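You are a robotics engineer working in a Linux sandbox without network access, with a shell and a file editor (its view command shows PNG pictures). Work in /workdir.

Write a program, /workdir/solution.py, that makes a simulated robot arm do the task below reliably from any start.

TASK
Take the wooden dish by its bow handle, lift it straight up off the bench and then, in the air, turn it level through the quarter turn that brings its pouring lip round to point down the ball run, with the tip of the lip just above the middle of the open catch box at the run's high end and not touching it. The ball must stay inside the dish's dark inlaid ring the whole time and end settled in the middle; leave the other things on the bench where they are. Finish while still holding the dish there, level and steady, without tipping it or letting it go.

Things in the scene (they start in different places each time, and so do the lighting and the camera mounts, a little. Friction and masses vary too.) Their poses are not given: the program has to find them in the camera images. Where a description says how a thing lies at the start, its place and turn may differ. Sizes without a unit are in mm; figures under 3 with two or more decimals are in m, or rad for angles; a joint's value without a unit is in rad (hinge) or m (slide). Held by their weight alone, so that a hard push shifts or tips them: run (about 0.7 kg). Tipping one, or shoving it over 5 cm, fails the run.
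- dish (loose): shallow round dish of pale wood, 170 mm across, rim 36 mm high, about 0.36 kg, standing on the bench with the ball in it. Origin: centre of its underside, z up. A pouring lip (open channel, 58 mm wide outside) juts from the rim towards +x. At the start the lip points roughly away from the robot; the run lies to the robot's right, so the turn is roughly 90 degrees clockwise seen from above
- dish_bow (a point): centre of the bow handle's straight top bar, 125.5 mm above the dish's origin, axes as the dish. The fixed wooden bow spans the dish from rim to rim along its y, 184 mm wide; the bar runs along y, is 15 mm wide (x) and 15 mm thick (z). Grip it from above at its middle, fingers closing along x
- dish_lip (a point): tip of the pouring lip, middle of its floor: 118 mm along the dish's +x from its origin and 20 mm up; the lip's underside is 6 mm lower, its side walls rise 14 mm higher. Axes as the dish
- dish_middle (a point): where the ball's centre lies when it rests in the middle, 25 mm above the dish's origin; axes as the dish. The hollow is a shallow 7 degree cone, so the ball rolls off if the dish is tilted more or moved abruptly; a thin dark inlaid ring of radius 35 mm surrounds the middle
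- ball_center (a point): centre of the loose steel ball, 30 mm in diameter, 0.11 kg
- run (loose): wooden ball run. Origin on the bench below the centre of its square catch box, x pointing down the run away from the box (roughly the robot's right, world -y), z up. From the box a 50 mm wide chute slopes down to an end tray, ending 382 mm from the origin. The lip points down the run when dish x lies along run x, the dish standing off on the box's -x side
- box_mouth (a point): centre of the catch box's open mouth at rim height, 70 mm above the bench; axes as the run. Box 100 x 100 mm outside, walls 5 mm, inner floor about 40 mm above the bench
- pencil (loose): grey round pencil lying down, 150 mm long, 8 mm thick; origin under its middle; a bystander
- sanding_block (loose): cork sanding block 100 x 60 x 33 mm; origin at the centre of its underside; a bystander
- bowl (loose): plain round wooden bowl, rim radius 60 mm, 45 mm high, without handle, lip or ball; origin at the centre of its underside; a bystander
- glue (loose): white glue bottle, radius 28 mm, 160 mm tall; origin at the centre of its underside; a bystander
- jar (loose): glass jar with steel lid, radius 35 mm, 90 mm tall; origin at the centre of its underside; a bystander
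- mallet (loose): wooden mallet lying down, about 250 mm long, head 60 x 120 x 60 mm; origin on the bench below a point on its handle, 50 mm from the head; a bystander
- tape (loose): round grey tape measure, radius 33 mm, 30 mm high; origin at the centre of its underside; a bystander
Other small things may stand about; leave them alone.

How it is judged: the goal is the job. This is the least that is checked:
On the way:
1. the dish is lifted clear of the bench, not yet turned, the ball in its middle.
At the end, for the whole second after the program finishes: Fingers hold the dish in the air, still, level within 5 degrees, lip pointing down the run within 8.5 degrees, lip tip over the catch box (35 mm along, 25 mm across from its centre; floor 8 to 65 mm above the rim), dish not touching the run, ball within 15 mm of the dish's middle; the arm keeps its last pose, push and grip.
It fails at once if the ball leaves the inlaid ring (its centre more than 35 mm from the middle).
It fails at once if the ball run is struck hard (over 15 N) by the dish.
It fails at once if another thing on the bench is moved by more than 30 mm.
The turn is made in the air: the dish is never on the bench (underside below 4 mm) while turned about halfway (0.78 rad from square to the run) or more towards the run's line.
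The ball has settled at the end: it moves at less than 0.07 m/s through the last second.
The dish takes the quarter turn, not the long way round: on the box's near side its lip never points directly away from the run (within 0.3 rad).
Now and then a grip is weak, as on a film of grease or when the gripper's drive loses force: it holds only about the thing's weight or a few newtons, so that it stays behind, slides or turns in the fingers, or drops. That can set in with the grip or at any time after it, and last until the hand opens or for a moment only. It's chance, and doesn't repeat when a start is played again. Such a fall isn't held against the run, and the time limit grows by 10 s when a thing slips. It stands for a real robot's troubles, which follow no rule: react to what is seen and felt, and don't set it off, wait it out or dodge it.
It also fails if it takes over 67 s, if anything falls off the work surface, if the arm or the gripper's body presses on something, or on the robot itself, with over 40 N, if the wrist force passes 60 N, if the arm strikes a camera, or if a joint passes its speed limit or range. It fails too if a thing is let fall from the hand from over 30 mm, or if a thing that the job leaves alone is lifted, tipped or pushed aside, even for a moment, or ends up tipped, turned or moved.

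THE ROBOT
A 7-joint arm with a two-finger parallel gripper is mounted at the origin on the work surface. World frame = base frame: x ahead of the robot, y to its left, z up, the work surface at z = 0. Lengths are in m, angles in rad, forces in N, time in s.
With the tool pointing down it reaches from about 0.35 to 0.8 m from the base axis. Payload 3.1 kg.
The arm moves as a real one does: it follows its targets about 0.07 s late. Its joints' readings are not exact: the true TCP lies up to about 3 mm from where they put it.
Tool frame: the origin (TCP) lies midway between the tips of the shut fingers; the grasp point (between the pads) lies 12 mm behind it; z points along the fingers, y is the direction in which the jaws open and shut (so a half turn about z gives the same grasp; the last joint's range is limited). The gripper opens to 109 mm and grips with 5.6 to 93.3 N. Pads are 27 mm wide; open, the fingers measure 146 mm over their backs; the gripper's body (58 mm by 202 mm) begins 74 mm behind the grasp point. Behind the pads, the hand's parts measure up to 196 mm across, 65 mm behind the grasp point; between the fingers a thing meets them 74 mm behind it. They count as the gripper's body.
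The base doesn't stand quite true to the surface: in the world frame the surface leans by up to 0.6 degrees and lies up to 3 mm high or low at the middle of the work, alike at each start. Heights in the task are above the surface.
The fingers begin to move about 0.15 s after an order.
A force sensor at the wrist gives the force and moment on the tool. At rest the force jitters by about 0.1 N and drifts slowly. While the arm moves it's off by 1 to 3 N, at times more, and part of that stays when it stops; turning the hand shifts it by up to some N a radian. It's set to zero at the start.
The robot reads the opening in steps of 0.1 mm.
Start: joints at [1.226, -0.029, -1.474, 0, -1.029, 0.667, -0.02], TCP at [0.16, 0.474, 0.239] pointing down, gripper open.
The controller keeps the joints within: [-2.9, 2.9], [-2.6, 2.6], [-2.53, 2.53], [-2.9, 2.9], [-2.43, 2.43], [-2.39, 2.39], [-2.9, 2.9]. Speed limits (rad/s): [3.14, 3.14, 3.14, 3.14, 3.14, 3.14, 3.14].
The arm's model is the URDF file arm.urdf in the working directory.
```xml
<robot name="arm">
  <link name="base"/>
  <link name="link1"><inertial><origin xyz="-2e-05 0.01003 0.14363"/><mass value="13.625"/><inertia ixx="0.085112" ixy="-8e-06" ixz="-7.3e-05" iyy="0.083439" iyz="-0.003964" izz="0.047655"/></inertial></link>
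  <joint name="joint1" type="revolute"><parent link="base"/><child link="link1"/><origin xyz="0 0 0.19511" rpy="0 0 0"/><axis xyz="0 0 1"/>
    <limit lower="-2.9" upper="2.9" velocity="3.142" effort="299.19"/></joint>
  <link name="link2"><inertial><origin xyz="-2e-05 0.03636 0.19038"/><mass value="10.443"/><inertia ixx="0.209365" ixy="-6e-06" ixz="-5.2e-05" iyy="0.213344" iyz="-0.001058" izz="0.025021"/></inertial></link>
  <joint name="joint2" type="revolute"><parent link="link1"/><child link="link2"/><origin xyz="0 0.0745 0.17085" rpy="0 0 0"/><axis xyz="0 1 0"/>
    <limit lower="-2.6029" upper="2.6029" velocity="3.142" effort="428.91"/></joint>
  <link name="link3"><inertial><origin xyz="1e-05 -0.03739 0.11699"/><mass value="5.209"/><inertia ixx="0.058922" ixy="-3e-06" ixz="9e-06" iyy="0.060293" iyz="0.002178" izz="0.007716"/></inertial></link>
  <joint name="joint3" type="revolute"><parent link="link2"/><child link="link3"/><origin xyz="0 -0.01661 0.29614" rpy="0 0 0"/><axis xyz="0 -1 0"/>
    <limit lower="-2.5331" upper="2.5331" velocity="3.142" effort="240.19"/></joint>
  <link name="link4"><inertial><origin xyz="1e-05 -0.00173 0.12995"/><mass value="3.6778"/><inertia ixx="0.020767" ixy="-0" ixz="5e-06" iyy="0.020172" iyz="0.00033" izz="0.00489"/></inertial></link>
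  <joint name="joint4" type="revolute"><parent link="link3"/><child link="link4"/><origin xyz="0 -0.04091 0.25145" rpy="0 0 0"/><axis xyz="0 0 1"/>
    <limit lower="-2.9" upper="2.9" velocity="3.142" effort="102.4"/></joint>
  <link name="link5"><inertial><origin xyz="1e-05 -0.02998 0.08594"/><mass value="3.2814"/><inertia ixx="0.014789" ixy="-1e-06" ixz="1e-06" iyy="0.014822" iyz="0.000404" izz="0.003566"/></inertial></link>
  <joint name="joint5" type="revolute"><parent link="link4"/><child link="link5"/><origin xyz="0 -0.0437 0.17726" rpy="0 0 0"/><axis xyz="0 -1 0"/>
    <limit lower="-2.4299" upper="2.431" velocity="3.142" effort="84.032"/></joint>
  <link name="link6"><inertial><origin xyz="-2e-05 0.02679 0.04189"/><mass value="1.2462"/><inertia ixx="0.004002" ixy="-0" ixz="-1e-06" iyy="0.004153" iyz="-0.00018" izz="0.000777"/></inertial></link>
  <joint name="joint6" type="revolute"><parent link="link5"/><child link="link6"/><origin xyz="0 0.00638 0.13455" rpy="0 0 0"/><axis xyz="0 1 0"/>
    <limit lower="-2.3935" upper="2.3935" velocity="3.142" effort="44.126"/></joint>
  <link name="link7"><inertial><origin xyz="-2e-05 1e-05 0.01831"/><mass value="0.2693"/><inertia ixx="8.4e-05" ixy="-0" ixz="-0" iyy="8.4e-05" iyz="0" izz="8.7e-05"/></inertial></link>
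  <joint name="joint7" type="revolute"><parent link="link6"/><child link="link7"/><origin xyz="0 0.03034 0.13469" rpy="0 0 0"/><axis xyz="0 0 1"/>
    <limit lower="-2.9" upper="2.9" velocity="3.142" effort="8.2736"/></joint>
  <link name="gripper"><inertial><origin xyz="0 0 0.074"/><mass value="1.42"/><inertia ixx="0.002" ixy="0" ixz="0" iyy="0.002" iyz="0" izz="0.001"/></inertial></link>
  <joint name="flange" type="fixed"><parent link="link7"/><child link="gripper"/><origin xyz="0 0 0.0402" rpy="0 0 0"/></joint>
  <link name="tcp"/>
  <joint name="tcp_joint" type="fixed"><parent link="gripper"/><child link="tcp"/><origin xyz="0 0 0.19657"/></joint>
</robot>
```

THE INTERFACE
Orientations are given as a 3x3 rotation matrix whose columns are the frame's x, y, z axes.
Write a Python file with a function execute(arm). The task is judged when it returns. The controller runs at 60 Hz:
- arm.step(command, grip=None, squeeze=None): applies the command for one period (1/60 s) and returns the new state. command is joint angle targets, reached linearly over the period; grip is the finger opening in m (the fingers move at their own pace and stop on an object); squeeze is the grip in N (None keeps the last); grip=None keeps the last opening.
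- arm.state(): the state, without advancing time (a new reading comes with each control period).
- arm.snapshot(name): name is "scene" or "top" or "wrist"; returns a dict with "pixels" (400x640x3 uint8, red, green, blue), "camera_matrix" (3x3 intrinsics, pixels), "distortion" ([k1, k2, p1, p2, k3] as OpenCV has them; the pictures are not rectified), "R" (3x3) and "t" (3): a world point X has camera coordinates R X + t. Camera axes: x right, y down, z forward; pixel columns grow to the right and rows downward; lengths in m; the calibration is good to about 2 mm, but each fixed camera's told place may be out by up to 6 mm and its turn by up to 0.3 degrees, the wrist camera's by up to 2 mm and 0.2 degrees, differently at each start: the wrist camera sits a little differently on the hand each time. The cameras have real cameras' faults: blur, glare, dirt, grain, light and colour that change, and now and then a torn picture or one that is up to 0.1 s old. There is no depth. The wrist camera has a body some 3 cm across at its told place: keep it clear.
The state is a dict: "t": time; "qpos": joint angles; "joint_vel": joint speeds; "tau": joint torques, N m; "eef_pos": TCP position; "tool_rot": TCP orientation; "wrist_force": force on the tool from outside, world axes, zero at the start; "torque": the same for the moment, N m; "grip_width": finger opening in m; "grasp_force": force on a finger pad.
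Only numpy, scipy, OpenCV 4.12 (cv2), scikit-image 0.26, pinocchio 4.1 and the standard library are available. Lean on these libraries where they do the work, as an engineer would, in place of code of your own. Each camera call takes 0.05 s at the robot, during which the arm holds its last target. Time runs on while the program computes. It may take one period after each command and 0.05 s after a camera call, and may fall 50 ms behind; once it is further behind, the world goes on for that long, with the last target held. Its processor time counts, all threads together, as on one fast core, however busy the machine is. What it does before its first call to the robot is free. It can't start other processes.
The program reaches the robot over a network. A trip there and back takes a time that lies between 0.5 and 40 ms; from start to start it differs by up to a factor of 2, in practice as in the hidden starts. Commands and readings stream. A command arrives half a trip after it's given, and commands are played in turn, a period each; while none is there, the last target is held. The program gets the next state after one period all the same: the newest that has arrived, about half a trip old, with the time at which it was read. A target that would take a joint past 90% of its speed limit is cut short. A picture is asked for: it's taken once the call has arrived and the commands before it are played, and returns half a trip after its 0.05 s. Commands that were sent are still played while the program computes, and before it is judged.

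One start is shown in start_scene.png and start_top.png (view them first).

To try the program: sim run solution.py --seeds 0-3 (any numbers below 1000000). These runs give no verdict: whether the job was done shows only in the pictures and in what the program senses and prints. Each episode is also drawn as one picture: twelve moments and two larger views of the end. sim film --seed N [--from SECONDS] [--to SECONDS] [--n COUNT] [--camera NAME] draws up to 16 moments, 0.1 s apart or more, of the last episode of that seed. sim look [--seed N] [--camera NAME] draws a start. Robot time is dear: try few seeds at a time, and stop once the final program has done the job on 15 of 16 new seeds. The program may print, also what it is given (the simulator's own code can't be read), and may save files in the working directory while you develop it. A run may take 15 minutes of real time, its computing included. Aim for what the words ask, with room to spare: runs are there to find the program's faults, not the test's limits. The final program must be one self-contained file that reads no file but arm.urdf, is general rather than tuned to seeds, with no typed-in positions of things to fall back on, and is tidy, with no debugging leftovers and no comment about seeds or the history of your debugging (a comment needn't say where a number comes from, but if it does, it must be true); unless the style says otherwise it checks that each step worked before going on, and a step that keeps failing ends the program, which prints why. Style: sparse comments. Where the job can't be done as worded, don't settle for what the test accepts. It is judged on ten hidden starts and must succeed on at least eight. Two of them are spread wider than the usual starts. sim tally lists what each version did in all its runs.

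View /workdir/start_scene.png

View /workdir/start_top.png

```bash
cd /workdir; ls -la; sim --help; sim run --help; sim look --help; nproc; cat arm.urdf | tail -8
```

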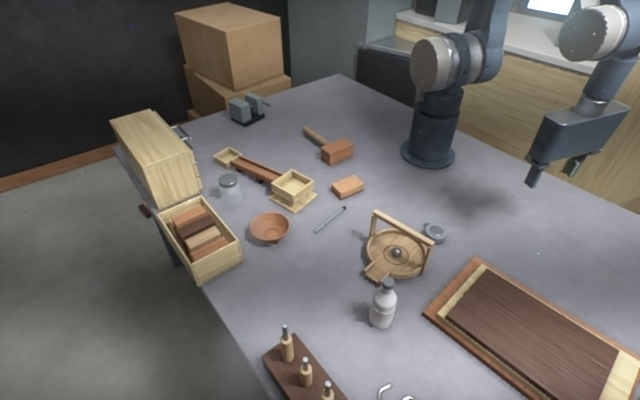

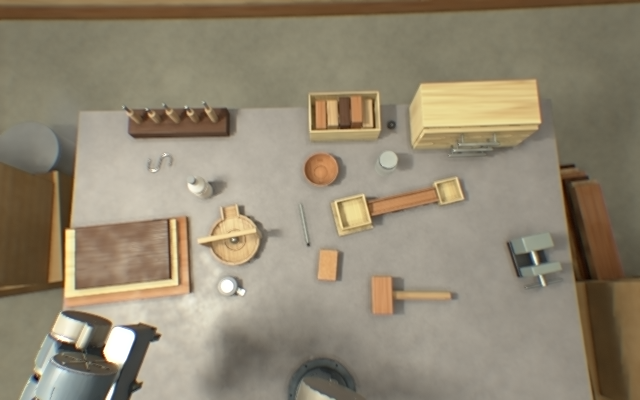

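```text
total 548
drwxr-xr-x  3 agent agent   4096 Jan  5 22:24 .
drwxr-xr-x 23 root  root    4096 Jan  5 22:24 ..
-rw-r--r--  1 agent agent   3497 Jan  1  1970 arm.urdf
drwxr-xr-x  2 agent agent   4096 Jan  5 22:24 pics
-rw-r--r--  1 agent agent 286184 Jan  1  1970 start_scene.png
-rw-r--r--  1 agent agent 254762 Jan  1  1970 start_top.png
usage: sim [-h] {run,look,film,tally} ...

positional arguments:
  {run,look,film,tally}

options:
  -h, --help            show this help message and exit
usage: sim run [-h] [--seeds SEEDS] [--film] program

positional arguments:
  program

options:
  -h, --help     show this help message and exit
  --seeds SEEDS
  --film
usage: sim look [-h] [--seed SEED] [--camera CAMERA]

options:
  -h, --help       show this help message and exit
  --seed SEED
  --camera CAMERA
4
  <link name="link7"><inertial><origin xyz="-2e-05 1e-05 0.01831"/><mass value="0.2693"/><inertia ixx="8.4e-05" ixy="-0" ixz="-0" iyy="8.4e-05" iyz="0" izz="8.7e-05"/></inertial></link>
  <joint name="joint7" type="revolute"><parent link="link6"/><child link="link7"/><origin xyz="0 0.03034 0.13469" rpy="0 0 0"/><axis xyz="0 0 1"/>
    <limit lower="-2.9" upper="2.9" velocity="3.142" effort="8.2736"/></joint>
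  <link name="gripper"><inertial><origin xyz="0 0 0.074"/><mass value="1.42"/><inertia ixx="0.002" ixy="0" ixz="0" iyy="0.002" iyz="0" izz="0.001"/></inertial></link>
  <joint name="flange" type="fixed"><parent link="link7"/><child link="gripper"/><origin xyz="0 0 0.0402" rpy="0 0 0"/></joint>
  <link name="tcp"/>
  <joint name="tcp_joint" type="fixed"><parent link="gripper"/><child link="tcp"/><origin xyz="0 0 0.19657"/></joint>
</robot>
```

```bash
cd /workdir; for s in 0 1 2 3 4 5 6 7 8 9 10 11; do sim look --seed $s --camera top; done; sim look --seed 0 --camera wrist; sim look --seed 1; ls pics; python3 -c "
import cv2,glob
for f in glob.glob('pics/*'): print(f,cv2.imread(f).shape)"; python3 -c "import matplotlib"; sim tally
```

```text
picture: /workdir/pics/look_1.png
picture: /workdir/pics/look_2.png
picture: /workdir/pics/look_3.png
picture: /workdir/pics/look_4.png
picture: /workdir/pics/look_5.png
picture: /workdir/pics/look_6.png
picture: /workdir/pics/look_7.png
picture: /workdir/pics/look_8.png
picture: /workdir/pics/look_9.png
picture: /workdir/pics/look_10.png
picture: /workdir/pics/look_11.png
picture: /workdir/pics/look_12.png
picture: /workdir/pics/look_13.png
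picture: /workdir/pics/look_14.png
look_1.png
look_10.png
look_11.png
look_12.png
look_13.png
look_14.png
look_2.png
look_3.png
look_4.png
look_5.png
look_6.png
look_7.png
look_8.png
look_9.png
pics/look_12.png (400, 640, 3)
pics/look_5.png (400, 640, 3)
pics/look_10.png (400, 640, 3)
pics/look_8.png (400, 640, 3)
pics/look_9.png (400, 640, 3)
pics/look_4.png (400, 640, 3)
pics/look_3.png (400, 640, 3)
pics/look_6.png (400, 640, 3)
pics/look_7.png (400, 640, 3)
pics/look_14.png (400, 640, 3)
pics/look_13.png (400, 640, 3)
pics/look_11.png (400, 640, 3)
pics/look_1.png (400, 640, 3)
pics/look_2.png (400, 640, 3)
no runs yet
Traceback (most recent call last):
  File "<string>", line 1, in <module>
    import matplotlib
ModuleNotFoundError: No module named 'matplotlib'
```

```bash
cd /workdir; mkdir -p dev; cat > dev/mont.py <<'E'
import cv2,sys,numpy as np
def mont(ims,c):
    while len(ims)%c: ims.append(np.zeros_like(ims[0]))
    return np.vstack([np.hstack(ims[i:i+c]) for i in range(0,len(ims),c)])
if __name__=='__main__':
    cv2.imwrite(sys.argv[1],mont([cv2.imread(f) for f in sys.argv[3:]],int(sys.argv[2])))
E
python3 dev/mont.py dev/m.png 3 pics/look_{1..14}.png
```

View /workdir/dev/m.png

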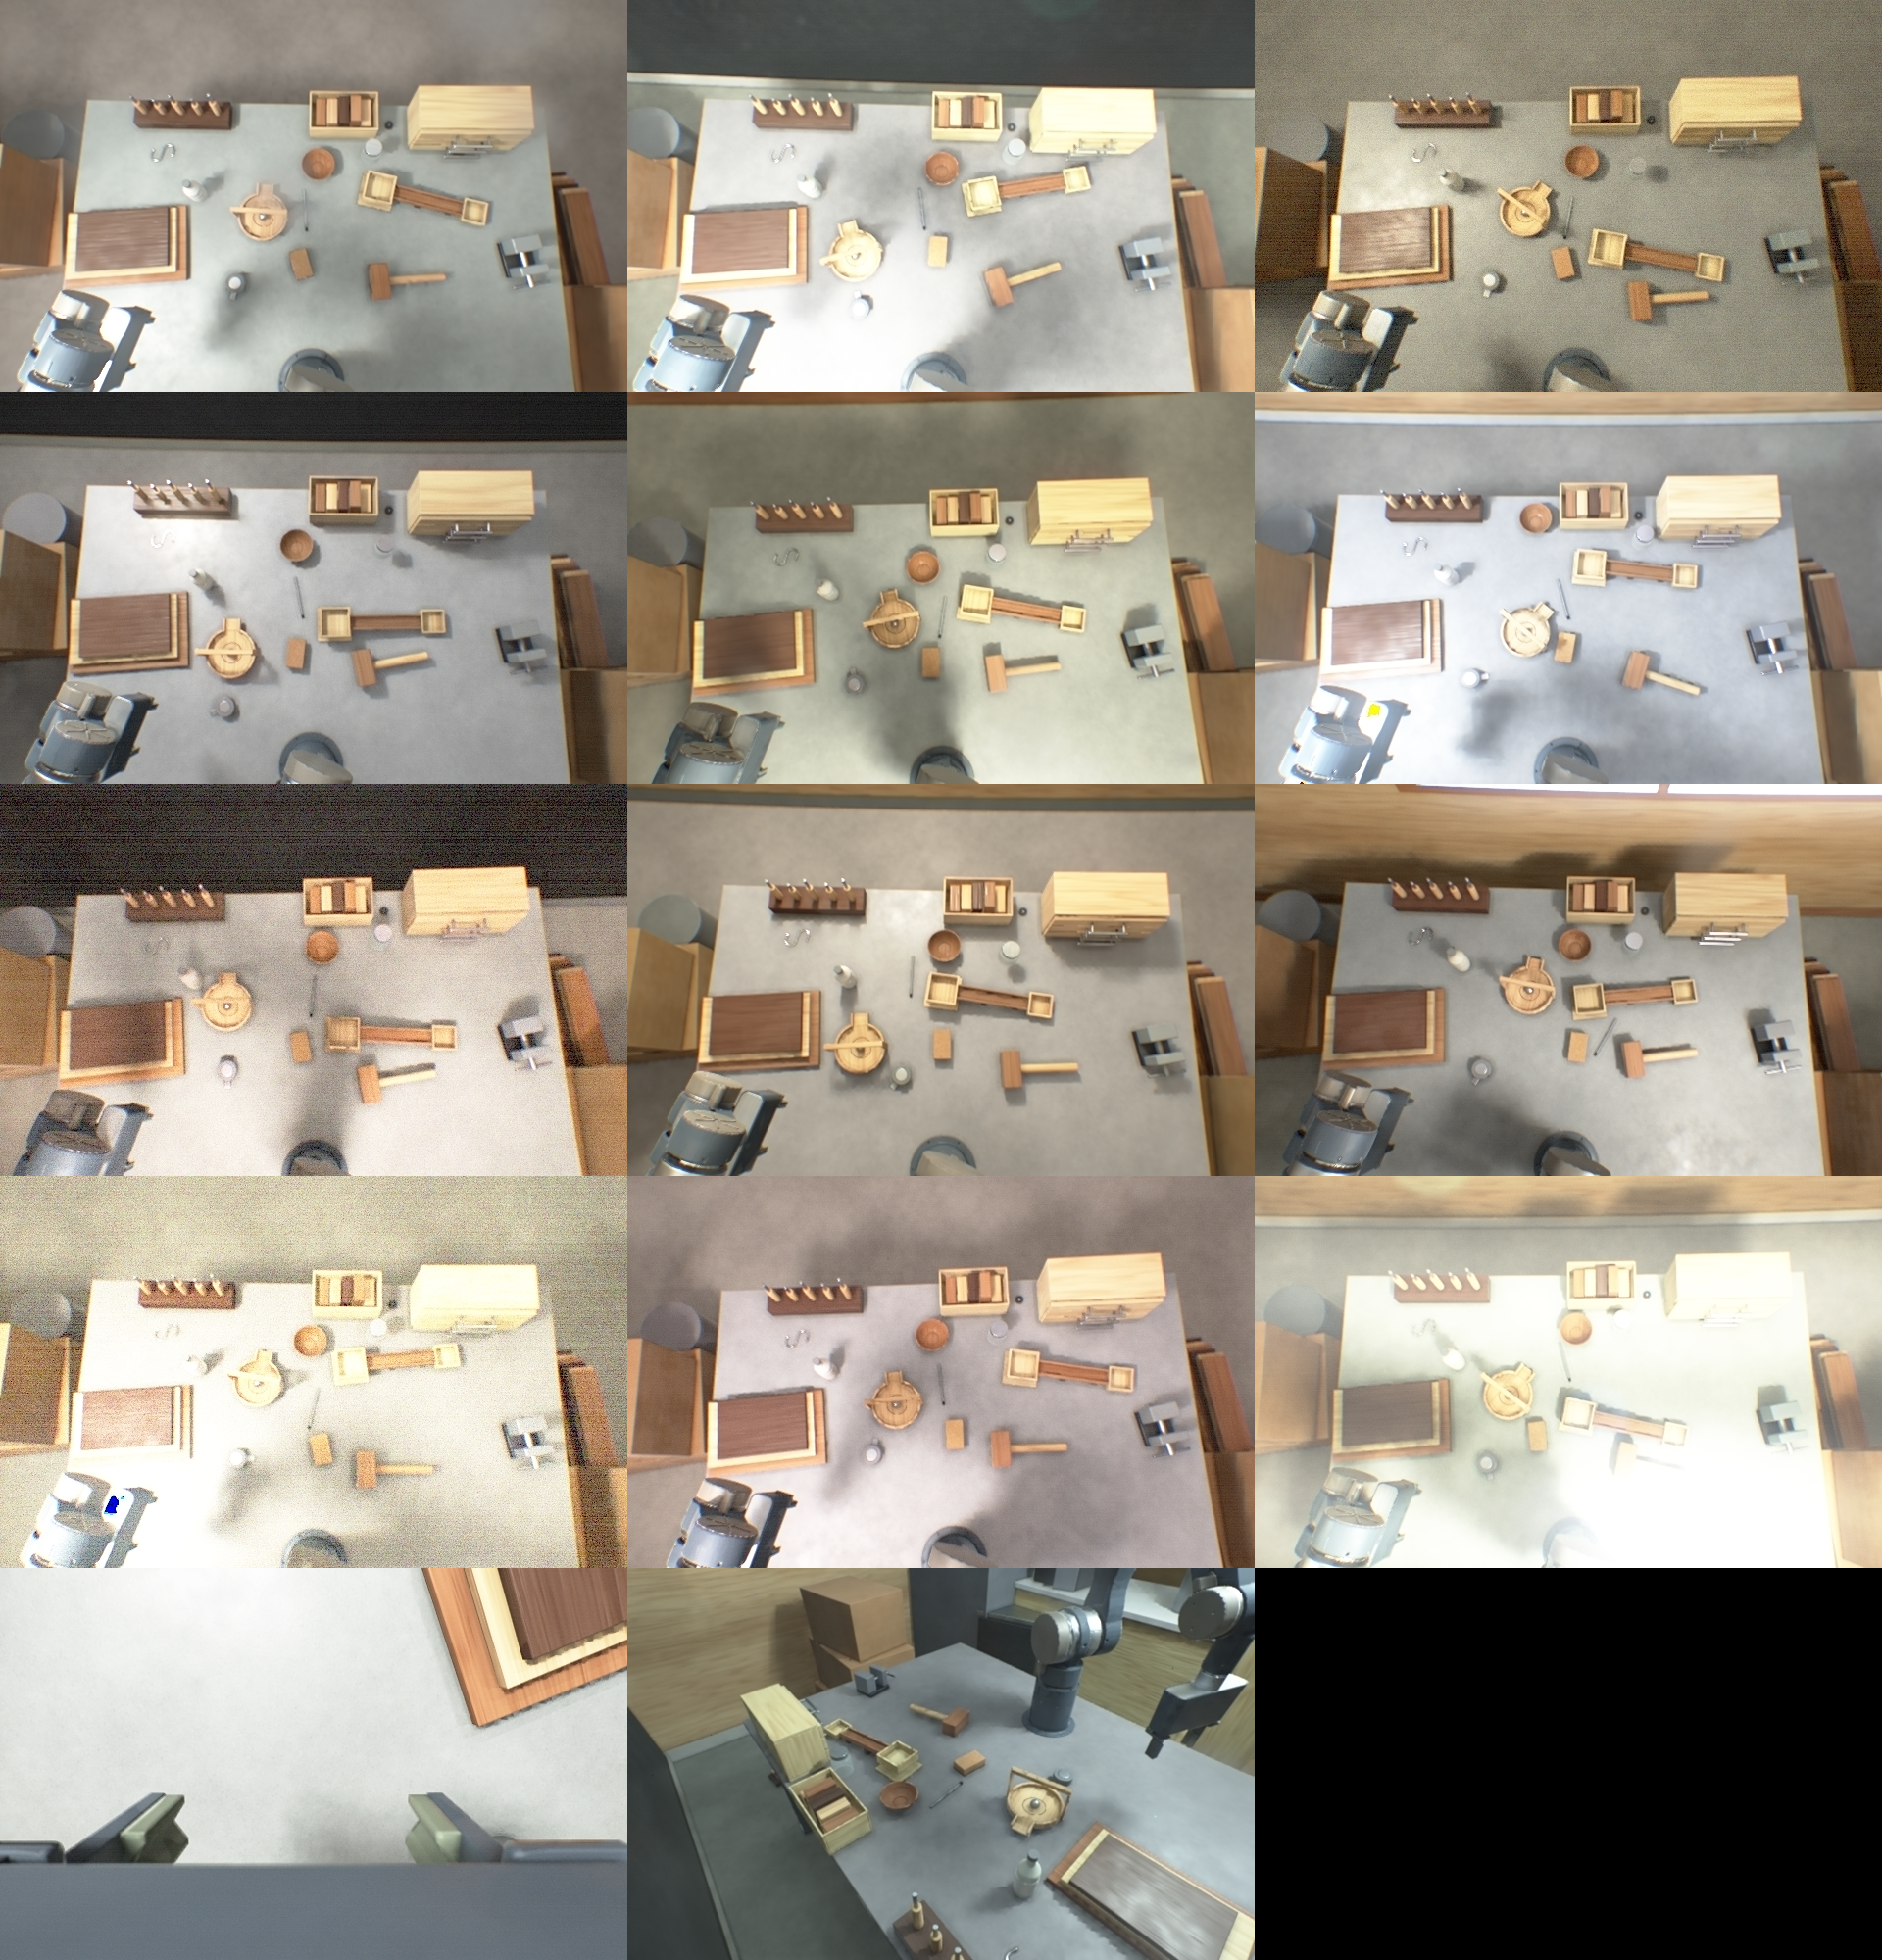

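```bash
cd /workdir; mkdir -p data; cat > dev/grab0.py <<'E'
import numpy as np,pickle,time
def execute(arm):
    s=arm.state(); d={'state':s}
    np.set_printoptions(precision=4,suppress=True)
    print(s)
    for n in('top','scene','wrist'):
        c=d[n]=arm.snapshot(n)
        R=np.array(c['R']);t=np.array(c['t'])
        print(n,c.keys(),c['camera_matrix'],c['distortion'],R,-R.T@t)
    T=np.array(s['tool_rot'])
    print(T.T@R.T, T.T@(-R.T@t-s['eef_pos']))
    pickle.dump(d,open('/workdir/data/g0.pkl','wb'))
E
sim run dev/grab0.py --seeds 0; ls data
```

```text
seed 0: ran (1.49 s)
  peaks (forces smoothed over 0.04 s; joint_speed as a share of its limit): {'wrist_N': 0.05, 'joint_speed': 0.0}
  printed:
    {'t': 0.0, 'qpos': array([ 1.226 , -0.0218, -1.4746,  0.0014, -1.0319,  0.6673, -0.02  ]), 'joint_vel': array([-0.0005, -0.0002, -0.0006,  0.0003,  0.0007,  0.0005, -0.0001]), 'tau': array([ -0.253 , -49.2354,  53.0473,  -2.6627,   3.7931,  -0.1002,
             0.0337]), 'eef_pos': array([0.1581, 0.4719, 0.2345]), 'tool_rot': array([[-0.3189, -0.9478, -0.0048],
           [-0.9477,  0.3189, -0.0093],
           [ 0.0103,  0.0016, -0.9999]]), 'wrist_force': array([0., 0., 0.]), 'torque': array([-0.0036, -0.0023, -0.0054]), 'grasp_force': 0.0, 'grip_width': 0.109326}
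    top dict_keys(['pixels', 'camera_matrix', 'distortion', 'R', 't']) [[401.5   0.  319.9]
     [  0.  401.5 216.1]
     [  0.    0.    1. ]] [0.0427 0.     0.     0.     0.    ] [[ 0.0109 -0.9999 -0.0072]
     [-0.9834 -0.0094 -0.1814]
     [ 0.1813  0.009  -0.9834]] [ 0.3151 -0.0132  1.3897]
    scene dict_keys(['pixels', 'camera_matrix', 'distortion', 'R', 't']) [[354.7667   0.     319.5   ]
     [  0.     354.7667 199.5   ]
     [  0.       0.       1.    ]] [-0.05  0.06  0.    0.    0.  ] [[-0.7555  0.6549  0.0154]
     [ 0.4248  0.5078 -0.7495]
     [-0.4987 -0.5597 -0.6619]] [1.1049 0.6239 0.8355]
    wrist dict_keys(['pixels', 'camera_matrix', 'distortion', 'R', 't']) [[389.89   0.   322.25]
     [  0.   389.47 198.93]
     [  0.     0.     1.  ]] [-0.055   0.063  -0.001   0.0001 -0.0207] [[ 0.9478 -0.3188 -0.0031]
     [-0.3076 -0.9171  0.2535]
     [-0.0836 -0.2393 -0.9673]] [0.1917 0.5378 0.4089]
    [[-0.0002  0.9699  0.2435]
     [-1.     -0.0005  0.0014]
     [ 0.0015 -0.2435  0.9699]] [-0.0714 -0.0105 -0.1752]
1 run
g0.pkl
```

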